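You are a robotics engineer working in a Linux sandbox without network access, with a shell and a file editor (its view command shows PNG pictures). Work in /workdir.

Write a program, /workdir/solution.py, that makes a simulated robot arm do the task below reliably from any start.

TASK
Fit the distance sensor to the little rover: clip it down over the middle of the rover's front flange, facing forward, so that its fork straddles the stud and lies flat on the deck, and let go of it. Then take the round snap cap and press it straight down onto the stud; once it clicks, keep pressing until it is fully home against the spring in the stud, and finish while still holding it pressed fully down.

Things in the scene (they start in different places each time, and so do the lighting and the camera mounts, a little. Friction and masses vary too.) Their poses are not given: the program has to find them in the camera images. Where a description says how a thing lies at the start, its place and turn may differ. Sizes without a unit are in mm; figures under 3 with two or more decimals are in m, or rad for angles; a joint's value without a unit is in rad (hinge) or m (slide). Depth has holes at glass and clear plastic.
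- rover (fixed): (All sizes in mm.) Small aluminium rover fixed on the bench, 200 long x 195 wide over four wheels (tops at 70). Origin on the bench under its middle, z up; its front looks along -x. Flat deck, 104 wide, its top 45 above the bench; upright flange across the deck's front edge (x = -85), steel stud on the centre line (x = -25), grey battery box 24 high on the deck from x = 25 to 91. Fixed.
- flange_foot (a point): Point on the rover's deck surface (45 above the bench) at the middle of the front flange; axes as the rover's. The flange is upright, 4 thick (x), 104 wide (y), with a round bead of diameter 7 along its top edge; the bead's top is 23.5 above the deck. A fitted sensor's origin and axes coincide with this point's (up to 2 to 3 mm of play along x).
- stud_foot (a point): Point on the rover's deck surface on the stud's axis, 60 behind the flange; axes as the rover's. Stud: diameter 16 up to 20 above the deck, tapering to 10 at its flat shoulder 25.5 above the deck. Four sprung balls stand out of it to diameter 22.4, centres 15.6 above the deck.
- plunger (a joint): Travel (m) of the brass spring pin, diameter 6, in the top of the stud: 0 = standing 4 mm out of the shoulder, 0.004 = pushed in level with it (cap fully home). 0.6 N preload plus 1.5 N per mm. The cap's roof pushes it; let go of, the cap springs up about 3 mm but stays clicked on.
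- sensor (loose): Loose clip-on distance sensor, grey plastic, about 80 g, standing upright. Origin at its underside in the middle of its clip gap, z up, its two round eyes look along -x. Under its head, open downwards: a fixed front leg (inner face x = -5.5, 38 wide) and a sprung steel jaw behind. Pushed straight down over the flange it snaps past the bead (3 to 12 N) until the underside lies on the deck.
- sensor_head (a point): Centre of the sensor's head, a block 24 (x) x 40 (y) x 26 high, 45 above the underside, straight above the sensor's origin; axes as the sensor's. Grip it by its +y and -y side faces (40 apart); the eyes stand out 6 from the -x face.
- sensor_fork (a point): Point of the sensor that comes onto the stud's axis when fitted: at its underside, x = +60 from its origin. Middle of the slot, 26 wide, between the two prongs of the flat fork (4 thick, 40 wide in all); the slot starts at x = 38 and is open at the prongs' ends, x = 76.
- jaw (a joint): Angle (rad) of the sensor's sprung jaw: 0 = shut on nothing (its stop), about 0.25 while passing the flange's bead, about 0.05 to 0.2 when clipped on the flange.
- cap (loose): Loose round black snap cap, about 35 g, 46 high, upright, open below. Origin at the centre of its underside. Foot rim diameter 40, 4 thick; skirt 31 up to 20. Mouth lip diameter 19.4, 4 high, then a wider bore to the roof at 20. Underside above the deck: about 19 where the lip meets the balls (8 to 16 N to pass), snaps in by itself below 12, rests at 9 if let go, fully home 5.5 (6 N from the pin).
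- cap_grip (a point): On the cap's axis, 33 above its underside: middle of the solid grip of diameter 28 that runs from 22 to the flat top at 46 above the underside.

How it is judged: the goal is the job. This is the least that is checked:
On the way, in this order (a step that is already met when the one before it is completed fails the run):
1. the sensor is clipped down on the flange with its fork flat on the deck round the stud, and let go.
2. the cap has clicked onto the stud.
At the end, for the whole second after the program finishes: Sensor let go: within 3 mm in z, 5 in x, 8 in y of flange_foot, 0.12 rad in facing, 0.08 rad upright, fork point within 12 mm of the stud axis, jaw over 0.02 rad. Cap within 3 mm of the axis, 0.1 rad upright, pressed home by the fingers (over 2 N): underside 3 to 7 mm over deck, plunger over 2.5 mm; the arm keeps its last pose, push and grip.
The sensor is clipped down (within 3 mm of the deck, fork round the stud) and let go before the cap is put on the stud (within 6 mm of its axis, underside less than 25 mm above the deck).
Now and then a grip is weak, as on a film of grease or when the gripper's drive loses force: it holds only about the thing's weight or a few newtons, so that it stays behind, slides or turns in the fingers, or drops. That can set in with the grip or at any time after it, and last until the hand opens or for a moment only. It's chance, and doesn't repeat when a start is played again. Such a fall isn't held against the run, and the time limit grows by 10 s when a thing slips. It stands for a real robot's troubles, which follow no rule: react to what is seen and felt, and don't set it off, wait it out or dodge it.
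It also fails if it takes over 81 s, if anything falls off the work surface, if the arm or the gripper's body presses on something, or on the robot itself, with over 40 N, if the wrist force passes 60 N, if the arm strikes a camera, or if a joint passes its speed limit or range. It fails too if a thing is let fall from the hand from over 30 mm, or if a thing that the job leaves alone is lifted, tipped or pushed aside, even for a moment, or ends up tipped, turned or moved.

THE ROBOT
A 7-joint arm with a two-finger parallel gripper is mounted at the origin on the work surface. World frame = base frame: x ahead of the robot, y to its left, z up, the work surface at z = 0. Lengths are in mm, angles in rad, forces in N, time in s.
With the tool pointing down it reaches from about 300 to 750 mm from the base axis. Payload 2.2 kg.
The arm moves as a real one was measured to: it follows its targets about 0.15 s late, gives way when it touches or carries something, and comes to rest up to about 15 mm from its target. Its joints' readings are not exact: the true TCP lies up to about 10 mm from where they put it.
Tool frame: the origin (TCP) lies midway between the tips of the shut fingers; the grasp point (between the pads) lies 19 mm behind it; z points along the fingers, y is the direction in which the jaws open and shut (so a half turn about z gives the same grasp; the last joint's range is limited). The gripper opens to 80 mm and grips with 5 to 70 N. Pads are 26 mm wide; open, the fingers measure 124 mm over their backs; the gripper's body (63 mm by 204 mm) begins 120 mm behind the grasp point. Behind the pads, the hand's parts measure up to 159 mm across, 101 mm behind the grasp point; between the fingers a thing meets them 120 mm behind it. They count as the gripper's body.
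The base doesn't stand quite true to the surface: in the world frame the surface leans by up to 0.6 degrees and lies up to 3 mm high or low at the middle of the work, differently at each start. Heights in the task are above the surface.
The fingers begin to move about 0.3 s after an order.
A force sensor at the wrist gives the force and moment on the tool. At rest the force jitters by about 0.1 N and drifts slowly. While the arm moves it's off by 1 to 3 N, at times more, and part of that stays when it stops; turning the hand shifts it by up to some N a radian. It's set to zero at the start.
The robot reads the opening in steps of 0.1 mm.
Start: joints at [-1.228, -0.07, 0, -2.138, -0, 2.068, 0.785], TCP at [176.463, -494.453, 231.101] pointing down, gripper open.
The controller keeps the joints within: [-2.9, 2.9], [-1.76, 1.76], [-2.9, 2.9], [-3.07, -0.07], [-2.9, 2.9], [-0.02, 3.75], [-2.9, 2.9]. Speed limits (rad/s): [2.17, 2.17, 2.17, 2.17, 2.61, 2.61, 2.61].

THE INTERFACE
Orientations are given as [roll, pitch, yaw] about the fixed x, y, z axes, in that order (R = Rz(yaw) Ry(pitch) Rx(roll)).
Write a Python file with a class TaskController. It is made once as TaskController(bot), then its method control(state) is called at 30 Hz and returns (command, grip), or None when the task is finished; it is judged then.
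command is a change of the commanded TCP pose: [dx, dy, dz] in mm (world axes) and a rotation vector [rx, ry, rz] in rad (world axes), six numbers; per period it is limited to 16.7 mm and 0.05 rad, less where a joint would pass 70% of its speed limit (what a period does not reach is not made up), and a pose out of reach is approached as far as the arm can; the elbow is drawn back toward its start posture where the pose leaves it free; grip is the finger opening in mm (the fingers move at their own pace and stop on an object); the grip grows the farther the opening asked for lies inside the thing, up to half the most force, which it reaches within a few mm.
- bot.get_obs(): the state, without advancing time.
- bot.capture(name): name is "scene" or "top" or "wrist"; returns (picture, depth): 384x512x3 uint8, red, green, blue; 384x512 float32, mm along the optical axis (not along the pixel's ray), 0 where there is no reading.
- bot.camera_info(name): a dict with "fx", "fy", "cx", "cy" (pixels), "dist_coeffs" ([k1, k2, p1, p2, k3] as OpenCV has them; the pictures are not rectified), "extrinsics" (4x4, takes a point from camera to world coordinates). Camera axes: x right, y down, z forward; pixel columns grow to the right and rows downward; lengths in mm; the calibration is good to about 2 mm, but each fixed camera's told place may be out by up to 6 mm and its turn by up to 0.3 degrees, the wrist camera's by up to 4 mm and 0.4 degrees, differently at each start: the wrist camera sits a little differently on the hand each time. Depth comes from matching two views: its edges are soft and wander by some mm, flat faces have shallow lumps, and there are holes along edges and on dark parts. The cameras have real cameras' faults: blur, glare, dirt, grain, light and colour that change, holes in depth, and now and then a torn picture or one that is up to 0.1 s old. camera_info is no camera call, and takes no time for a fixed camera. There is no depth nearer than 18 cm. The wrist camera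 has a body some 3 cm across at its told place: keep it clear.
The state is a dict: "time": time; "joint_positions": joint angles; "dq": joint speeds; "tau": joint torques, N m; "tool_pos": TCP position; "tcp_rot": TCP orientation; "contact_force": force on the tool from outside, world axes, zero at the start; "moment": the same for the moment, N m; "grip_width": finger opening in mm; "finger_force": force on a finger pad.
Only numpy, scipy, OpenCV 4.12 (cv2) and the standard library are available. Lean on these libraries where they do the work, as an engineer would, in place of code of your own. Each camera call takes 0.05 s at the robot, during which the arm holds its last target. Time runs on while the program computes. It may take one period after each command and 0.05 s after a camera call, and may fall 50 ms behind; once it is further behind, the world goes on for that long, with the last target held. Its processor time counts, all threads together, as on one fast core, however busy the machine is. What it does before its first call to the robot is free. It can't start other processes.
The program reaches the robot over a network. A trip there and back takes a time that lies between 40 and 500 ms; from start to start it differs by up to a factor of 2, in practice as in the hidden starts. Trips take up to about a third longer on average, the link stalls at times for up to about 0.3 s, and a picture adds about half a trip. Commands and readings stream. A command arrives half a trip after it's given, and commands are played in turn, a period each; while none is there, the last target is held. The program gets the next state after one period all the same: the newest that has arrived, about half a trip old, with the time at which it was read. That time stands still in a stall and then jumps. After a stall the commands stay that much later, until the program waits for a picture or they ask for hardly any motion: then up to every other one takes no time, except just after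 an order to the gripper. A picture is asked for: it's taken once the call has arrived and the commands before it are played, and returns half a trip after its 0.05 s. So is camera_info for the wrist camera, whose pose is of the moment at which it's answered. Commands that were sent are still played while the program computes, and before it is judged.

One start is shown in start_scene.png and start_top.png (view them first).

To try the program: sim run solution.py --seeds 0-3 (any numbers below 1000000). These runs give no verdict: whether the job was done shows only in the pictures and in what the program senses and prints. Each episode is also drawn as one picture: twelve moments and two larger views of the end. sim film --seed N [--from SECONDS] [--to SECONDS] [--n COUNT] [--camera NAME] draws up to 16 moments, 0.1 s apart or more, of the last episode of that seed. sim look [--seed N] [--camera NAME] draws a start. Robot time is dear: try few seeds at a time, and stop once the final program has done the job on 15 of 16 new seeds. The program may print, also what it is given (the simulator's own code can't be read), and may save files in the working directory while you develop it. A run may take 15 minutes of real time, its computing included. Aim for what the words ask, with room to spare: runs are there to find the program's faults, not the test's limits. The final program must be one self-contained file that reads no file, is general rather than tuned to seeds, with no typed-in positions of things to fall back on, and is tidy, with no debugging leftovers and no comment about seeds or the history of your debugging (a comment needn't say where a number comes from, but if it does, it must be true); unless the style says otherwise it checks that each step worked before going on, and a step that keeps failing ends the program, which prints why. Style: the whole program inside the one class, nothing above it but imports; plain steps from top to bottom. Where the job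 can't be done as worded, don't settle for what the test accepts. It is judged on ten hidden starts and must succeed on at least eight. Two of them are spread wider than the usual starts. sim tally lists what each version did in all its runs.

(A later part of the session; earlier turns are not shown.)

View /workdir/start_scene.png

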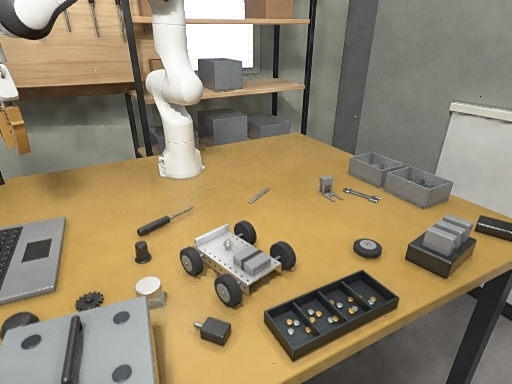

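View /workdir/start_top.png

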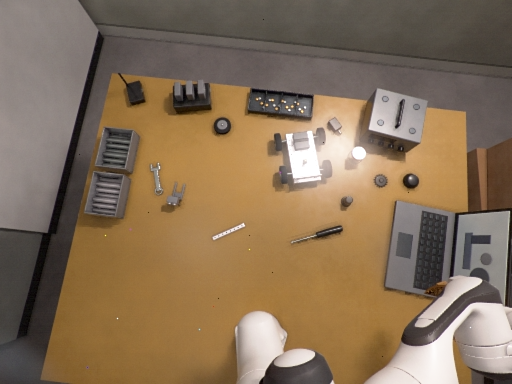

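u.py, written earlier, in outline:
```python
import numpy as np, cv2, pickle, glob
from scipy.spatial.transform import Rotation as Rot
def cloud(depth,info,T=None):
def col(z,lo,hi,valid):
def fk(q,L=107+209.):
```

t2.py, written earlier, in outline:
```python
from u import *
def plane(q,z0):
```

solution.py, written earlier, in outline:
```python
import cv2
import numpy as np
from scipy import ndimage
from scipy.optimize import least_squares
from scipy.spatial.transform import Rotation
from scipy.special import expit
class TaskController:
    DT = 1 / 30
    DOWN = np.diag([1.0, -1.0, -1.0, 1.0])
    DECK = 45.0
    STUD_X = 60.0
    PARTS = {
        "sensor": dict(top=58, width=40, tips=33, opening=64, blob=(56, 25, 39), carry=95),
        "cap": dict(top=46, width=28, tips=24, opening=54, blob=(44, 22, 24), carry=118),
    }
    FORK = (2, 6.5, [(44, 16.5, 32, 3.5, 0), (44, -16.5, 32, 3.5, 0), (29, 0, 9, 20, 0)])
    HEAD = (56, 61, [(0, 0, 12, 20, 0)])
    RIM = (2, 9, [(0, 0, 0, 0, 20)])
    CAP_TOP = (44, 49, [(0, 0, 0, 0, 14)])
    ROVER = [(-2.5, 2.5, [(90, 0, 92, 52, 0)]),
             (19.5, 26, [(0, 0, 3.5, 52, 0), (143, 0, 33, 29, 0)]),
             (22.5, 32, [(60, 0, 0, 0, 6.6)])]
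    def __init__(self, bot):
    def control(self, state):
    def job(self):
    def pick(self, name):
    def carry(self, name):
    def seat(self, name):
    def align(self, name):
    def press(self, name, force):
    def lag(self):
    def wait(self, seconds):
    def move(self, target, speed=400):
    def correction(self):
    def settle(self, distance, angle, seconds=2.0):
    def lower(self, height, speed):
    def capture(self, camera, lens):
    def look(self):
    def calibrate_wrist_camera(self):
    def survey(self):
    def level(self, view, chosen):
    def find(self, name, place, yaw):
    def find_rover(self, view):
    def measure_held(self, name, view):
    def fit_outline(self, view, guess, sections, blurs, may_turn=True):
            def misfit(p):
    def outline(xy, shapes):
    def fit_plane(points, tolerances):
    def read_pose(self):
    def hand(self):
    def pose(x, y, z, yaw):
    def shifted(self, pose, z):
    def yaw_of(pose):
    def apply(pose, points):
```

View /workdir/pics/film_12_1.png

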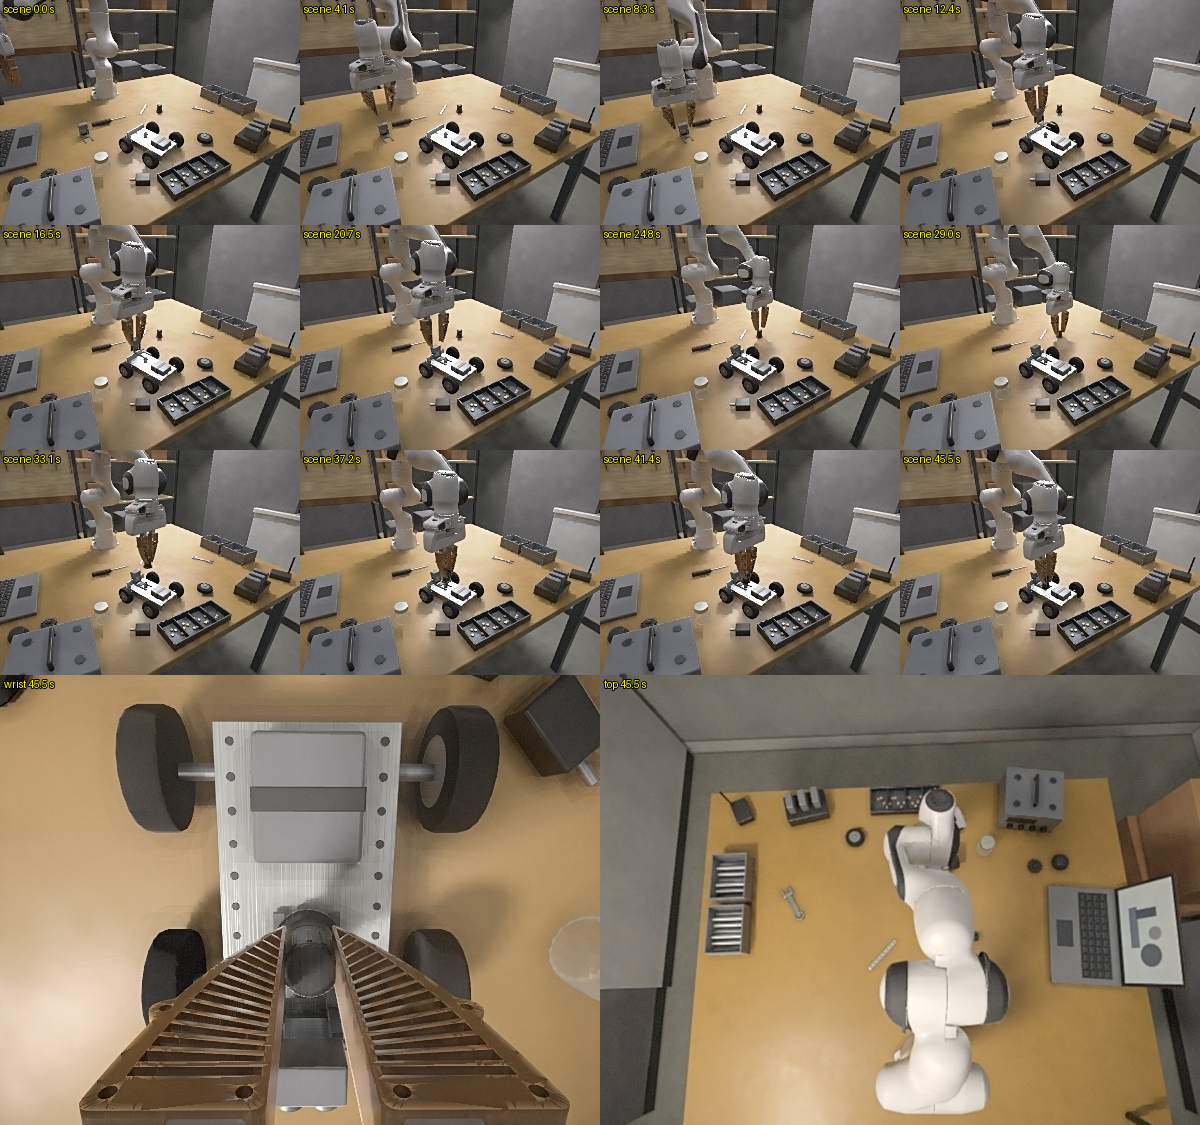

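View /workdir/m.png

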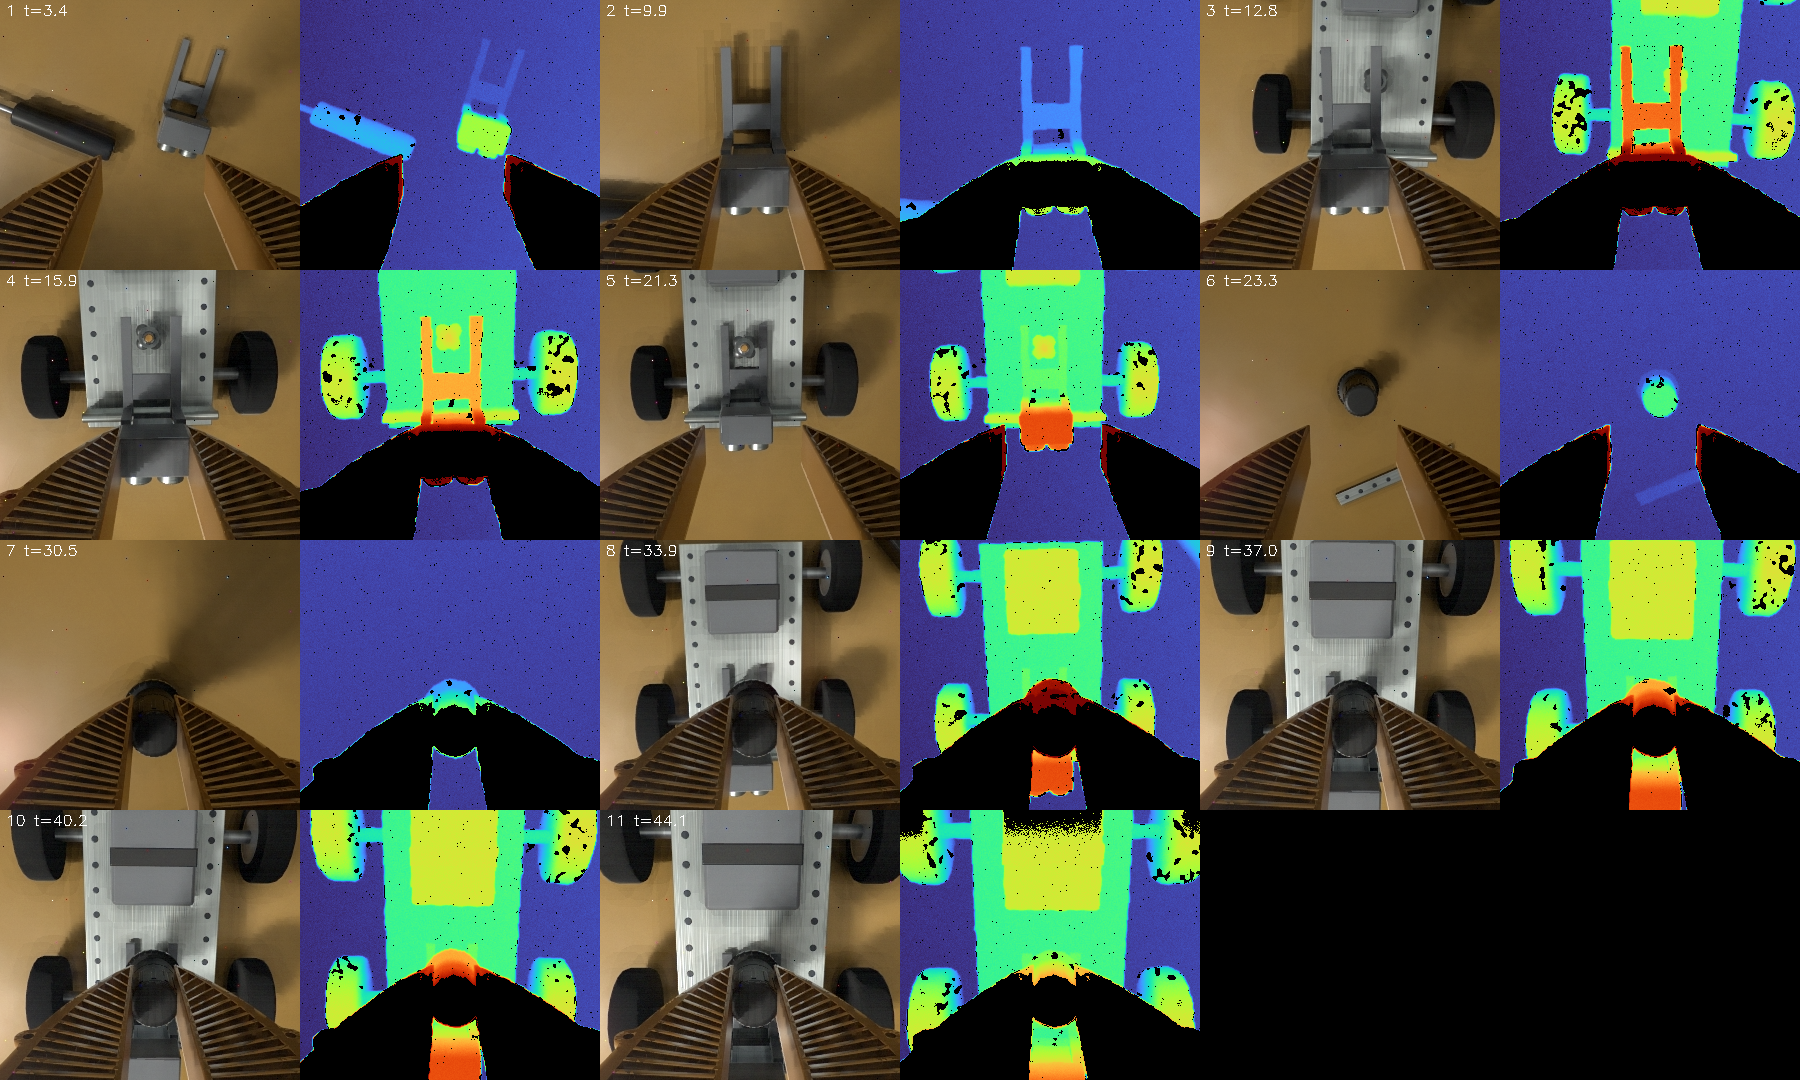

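```bash
cd /workdir; cat > j.py <<'E'
from u import *
import sys
def load(k):
    r=pickle.load(open(f'd/r{k}.pkl','rb'));log=[l for l in r['log'] if l[1] is not None]
    t=np.array([l[0]['time'] for l in log]);Q=np.array([l[0]['joint_positions'] for l in log])
    p=np.array([176.463,-494.453,231.101]);R=Rot.from_euler('xyz',[np.pi,0,-1.228]);q=Q[0].copy();QC=[];PC=[]
    for i,(st,(c,g)) in enumerate(log):
        p=p+c[:3];R=Rot.from_rotvec(c[3:])*R
        for _ in range(2):
            T,J=fk(q,312.3);e=np.r_[p-T[:3,3],(R*Rot.from_matrix(T[:3,:3]).inv()).as_rotvec()]
            q=q+np.linalg.solve(np.vstack([J,np.eye(7)[2]]),np.r_[e,Q[min(i+9,len(Q)-1),2]-q[2]])
        QC.append(q);PC.append(p)
    return r,log,t,Q,np.array(QC),np.array(PC)
if __name__=='__main__':
    r,log,t,Q,QC,PC=load(sys.argv[1]);a,b=map(float,sys.argv[2:4]);m=(t>a)&(t<b)
    D=np.roll(QC,5,0)
    plot([(f'q{j+1}',t[m],np.array([D[m,j],Q[m,j]])-Q[m,j][0]) for j in range(7)]+[('F',t[m],np.array([l[0]['contact_force'] for l in log])[m].T)],'m.png',H=170)
    print(D[m][0]-Q[m][0])
E
python3 j.py 24142 34.7 44; cp m.png m2.png; python3 j.py 24070 34.9 41.3
```

View /workdir/m2.png

View /workdir/m.png

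```text
[-0.005  0.     0.004  0.008  0.001  0.011 -0.005]
[-0.011  0.025  0.011  0.016  0.023 -0.013 -0.023]
```

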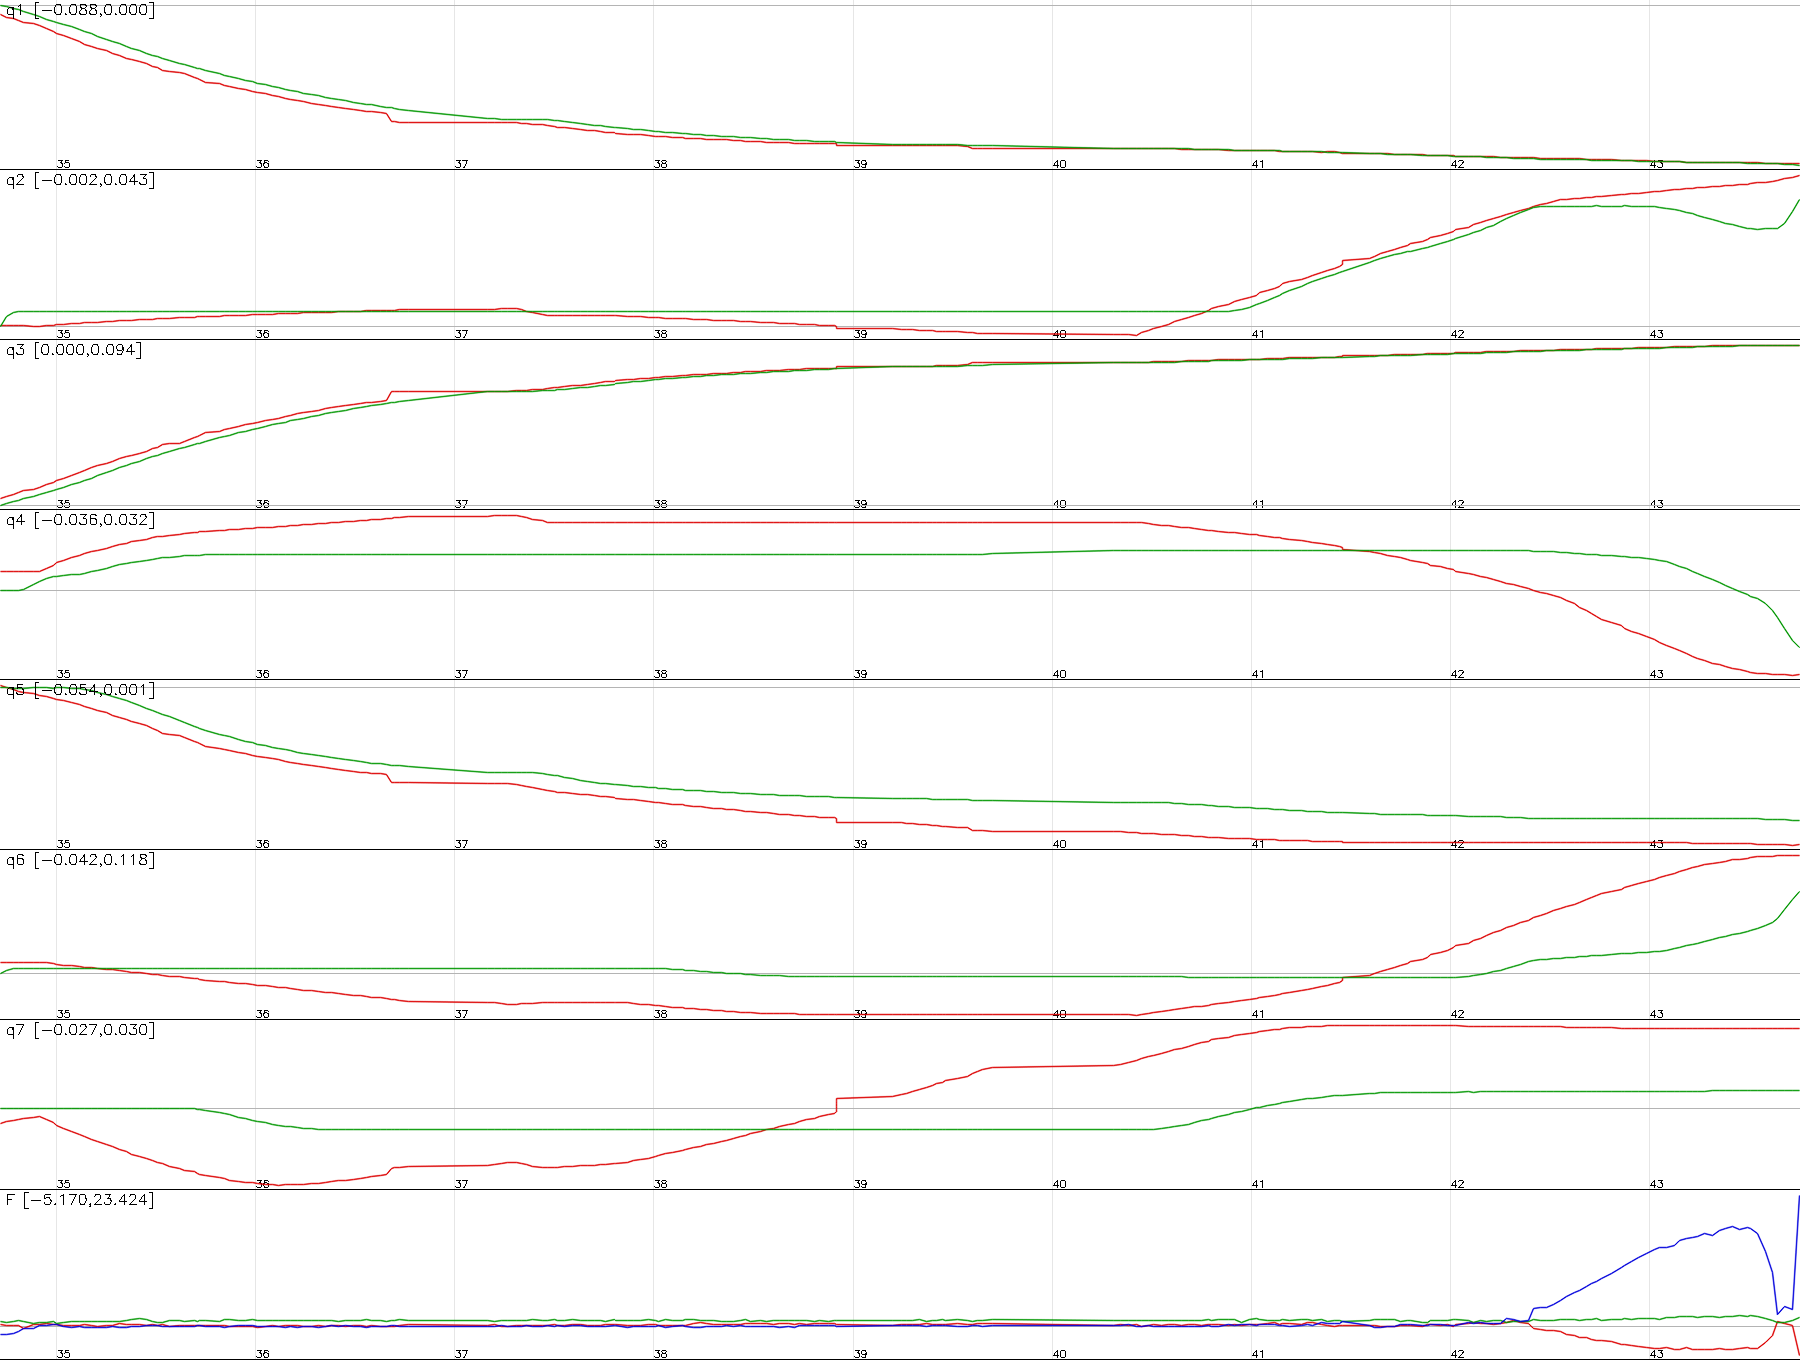

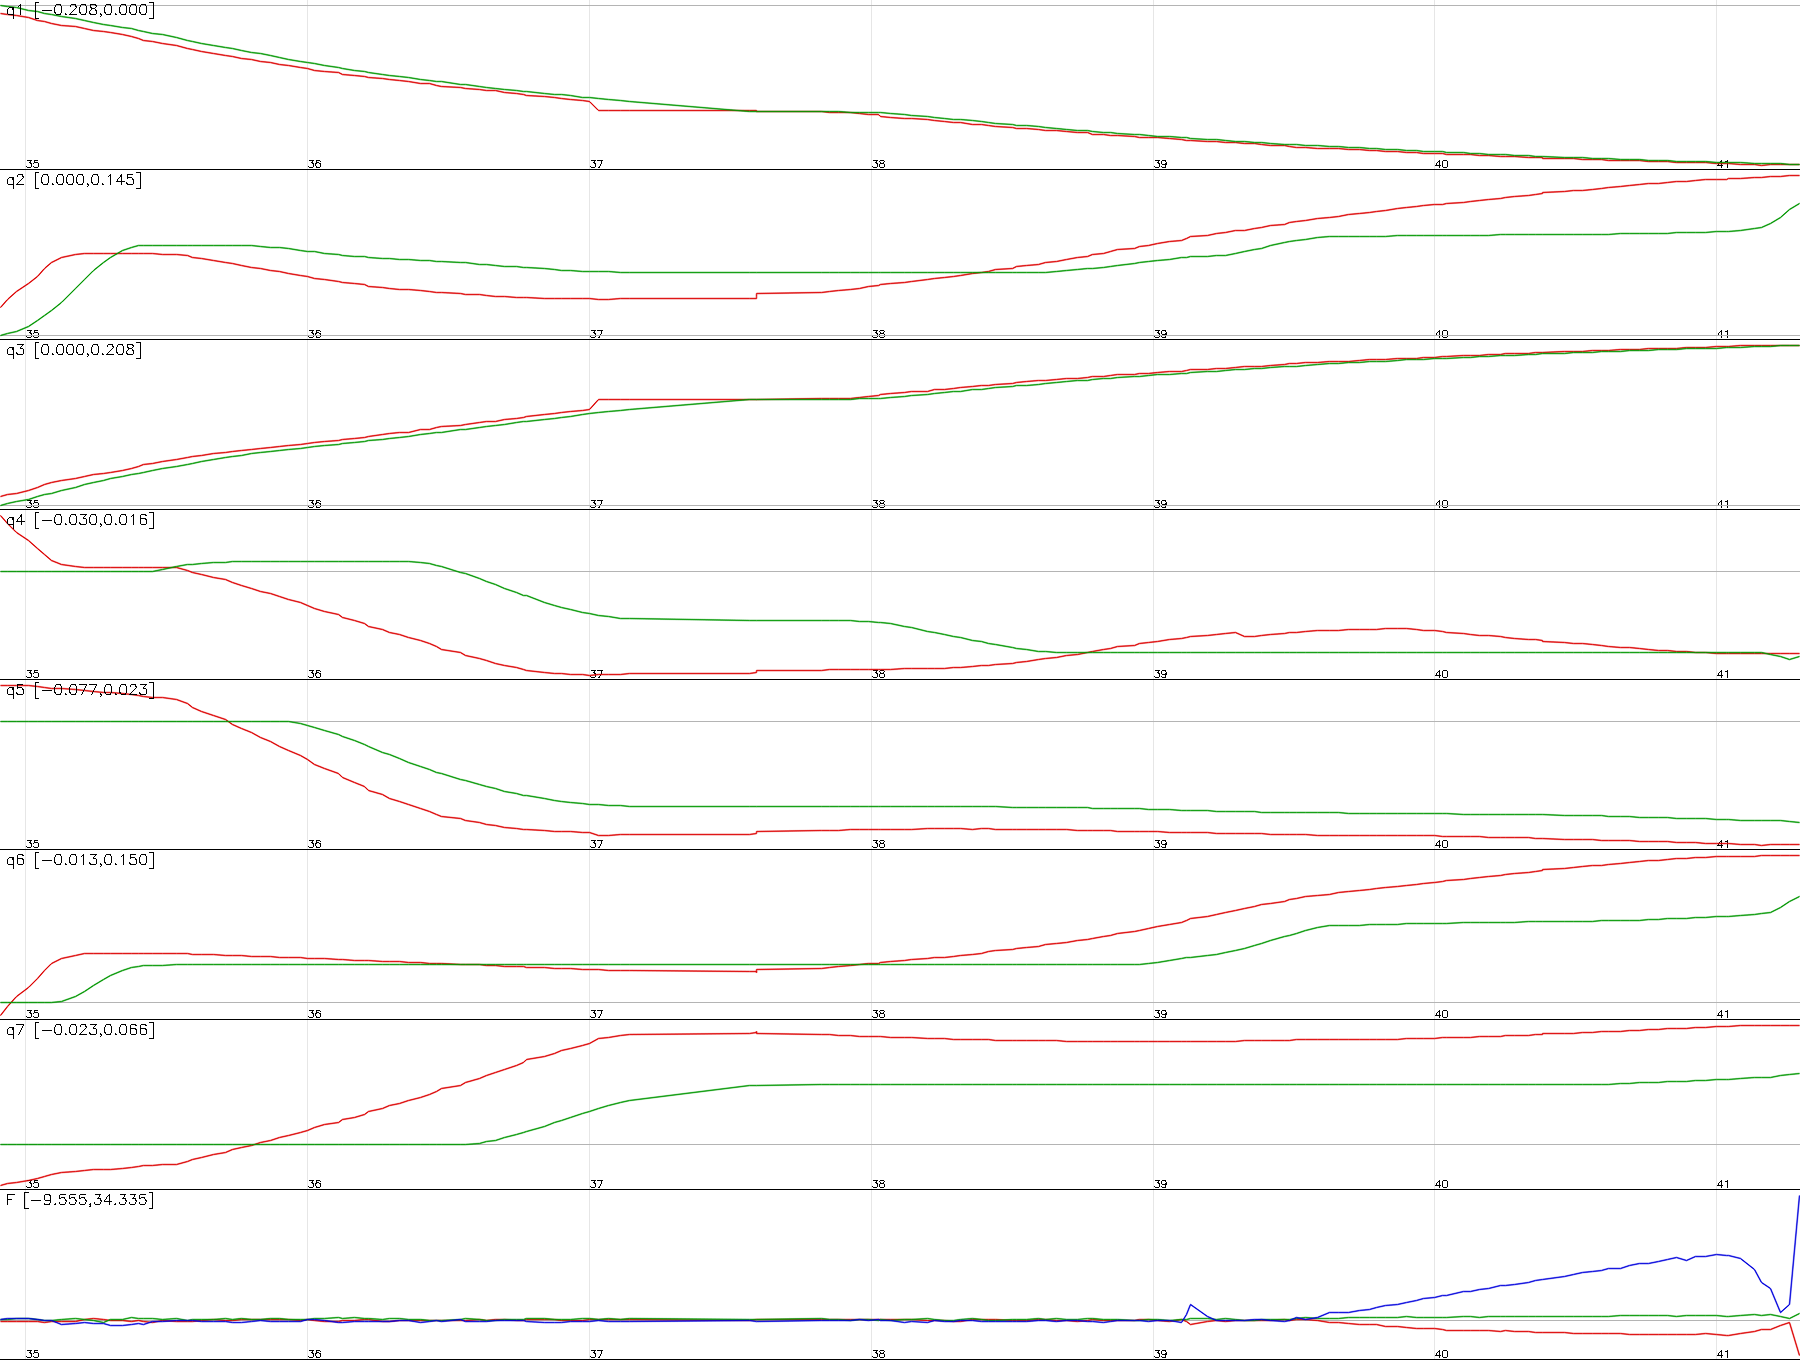

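```bash
cd /workdir; cat > t3.py <<'E'
from u import *
from t2 import scat
from solution import TaskController as C
rows=[]
for k,rv in (('24142',(590.1,-69.8,48,.305)),('24070',(478.6,-70.4,47.5,-.297))):
    r=pickle.load(open(f'd/r{k}.pkl','rb'));sh=[s for s in r['shots'] if s[0]=='wrist']
    class B:
        def get_obs(s): return s.st
        def capture(s,n): return None,s.d
    b=B();c=C(b);c.mount=r['mount'];c.wrist_lens=r['info']['wrist'];c.goal=np.eye(4);c.rover=c.pose(*rv)
    T=[]
    for i in (5,9):
        b.d,b.st=sh[i][2],sh[i][3];v=c.look();c.find_rover(v)
        p=c.apply(np.linalg.inv(c.rover)@c.hand(),v);p=p[(p[:,2]>-4)&(p[:,2]<62)&(abs(p[:,1])<60)]
        T.append(scat(p,(0,1),(90,0),s=4,W=900,H=480,cv=np.clip(p[:,2],-4,32)))
        bt=p[(p[:,0]>100)&(abs(p[:,2]-24)<2)];print('batt',np.percentile(bt[:,0],[.5,99.5]),np.percentile(bt[:,1],[.5,99.5]),np.median(bt[:,2]))
        bt=p[(p[:,0]>90)&(abs(p[:,2])<2)];print('deck',np.percentile(bt[:,0],[99.5]),np.percentile(bt[:,1],[.5,99.5]))
    rows.append(np.hstack(T))
cv2.imwrite('m.png',np.vstack(rows))
E
python3 t3.py 2>/dev/null
```

View /workdir/m.png

```text
rover [590.3 -69.9  48. ] 0.305 [(2921, 1413, 0.068), (2817, 1215, 0.076), (402, 162, 0.052)]
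batt [110.941 162.122] [-28.018  28.015] 24.156064075481126
deck [170.076] [-51.214  51.258]
rover [591.2 -69.7  48. ] 0.308 [(4027, 2237, 0.124), (3465, 1666, 0.15), (0, 0, nan)]
batt [110.055 173.851] [-27.647  27.937] 24.13421156523321
deck [183.378] [-51.276  51.442]
rover [478.6 -70.3  47. ] -0.298 [(3183, 1434, 0.086), (2806, 1220, 0.072), (443, 140, 0.072)]
batt [110.755 163.991] [-27.579  27.849] 23.853601104829316
deck [172.265] [-50.859  50.979]
rover [480.2 -70.2  47.4] -0.299 [(4136, 2132, 0.123), (3448, 1486, 0.135), (0, 0, nan)]
batt [110.293 173.212] [-27.613  27.685] 24.00086333658493
deck [182.743] [-50.889  50.982]
```

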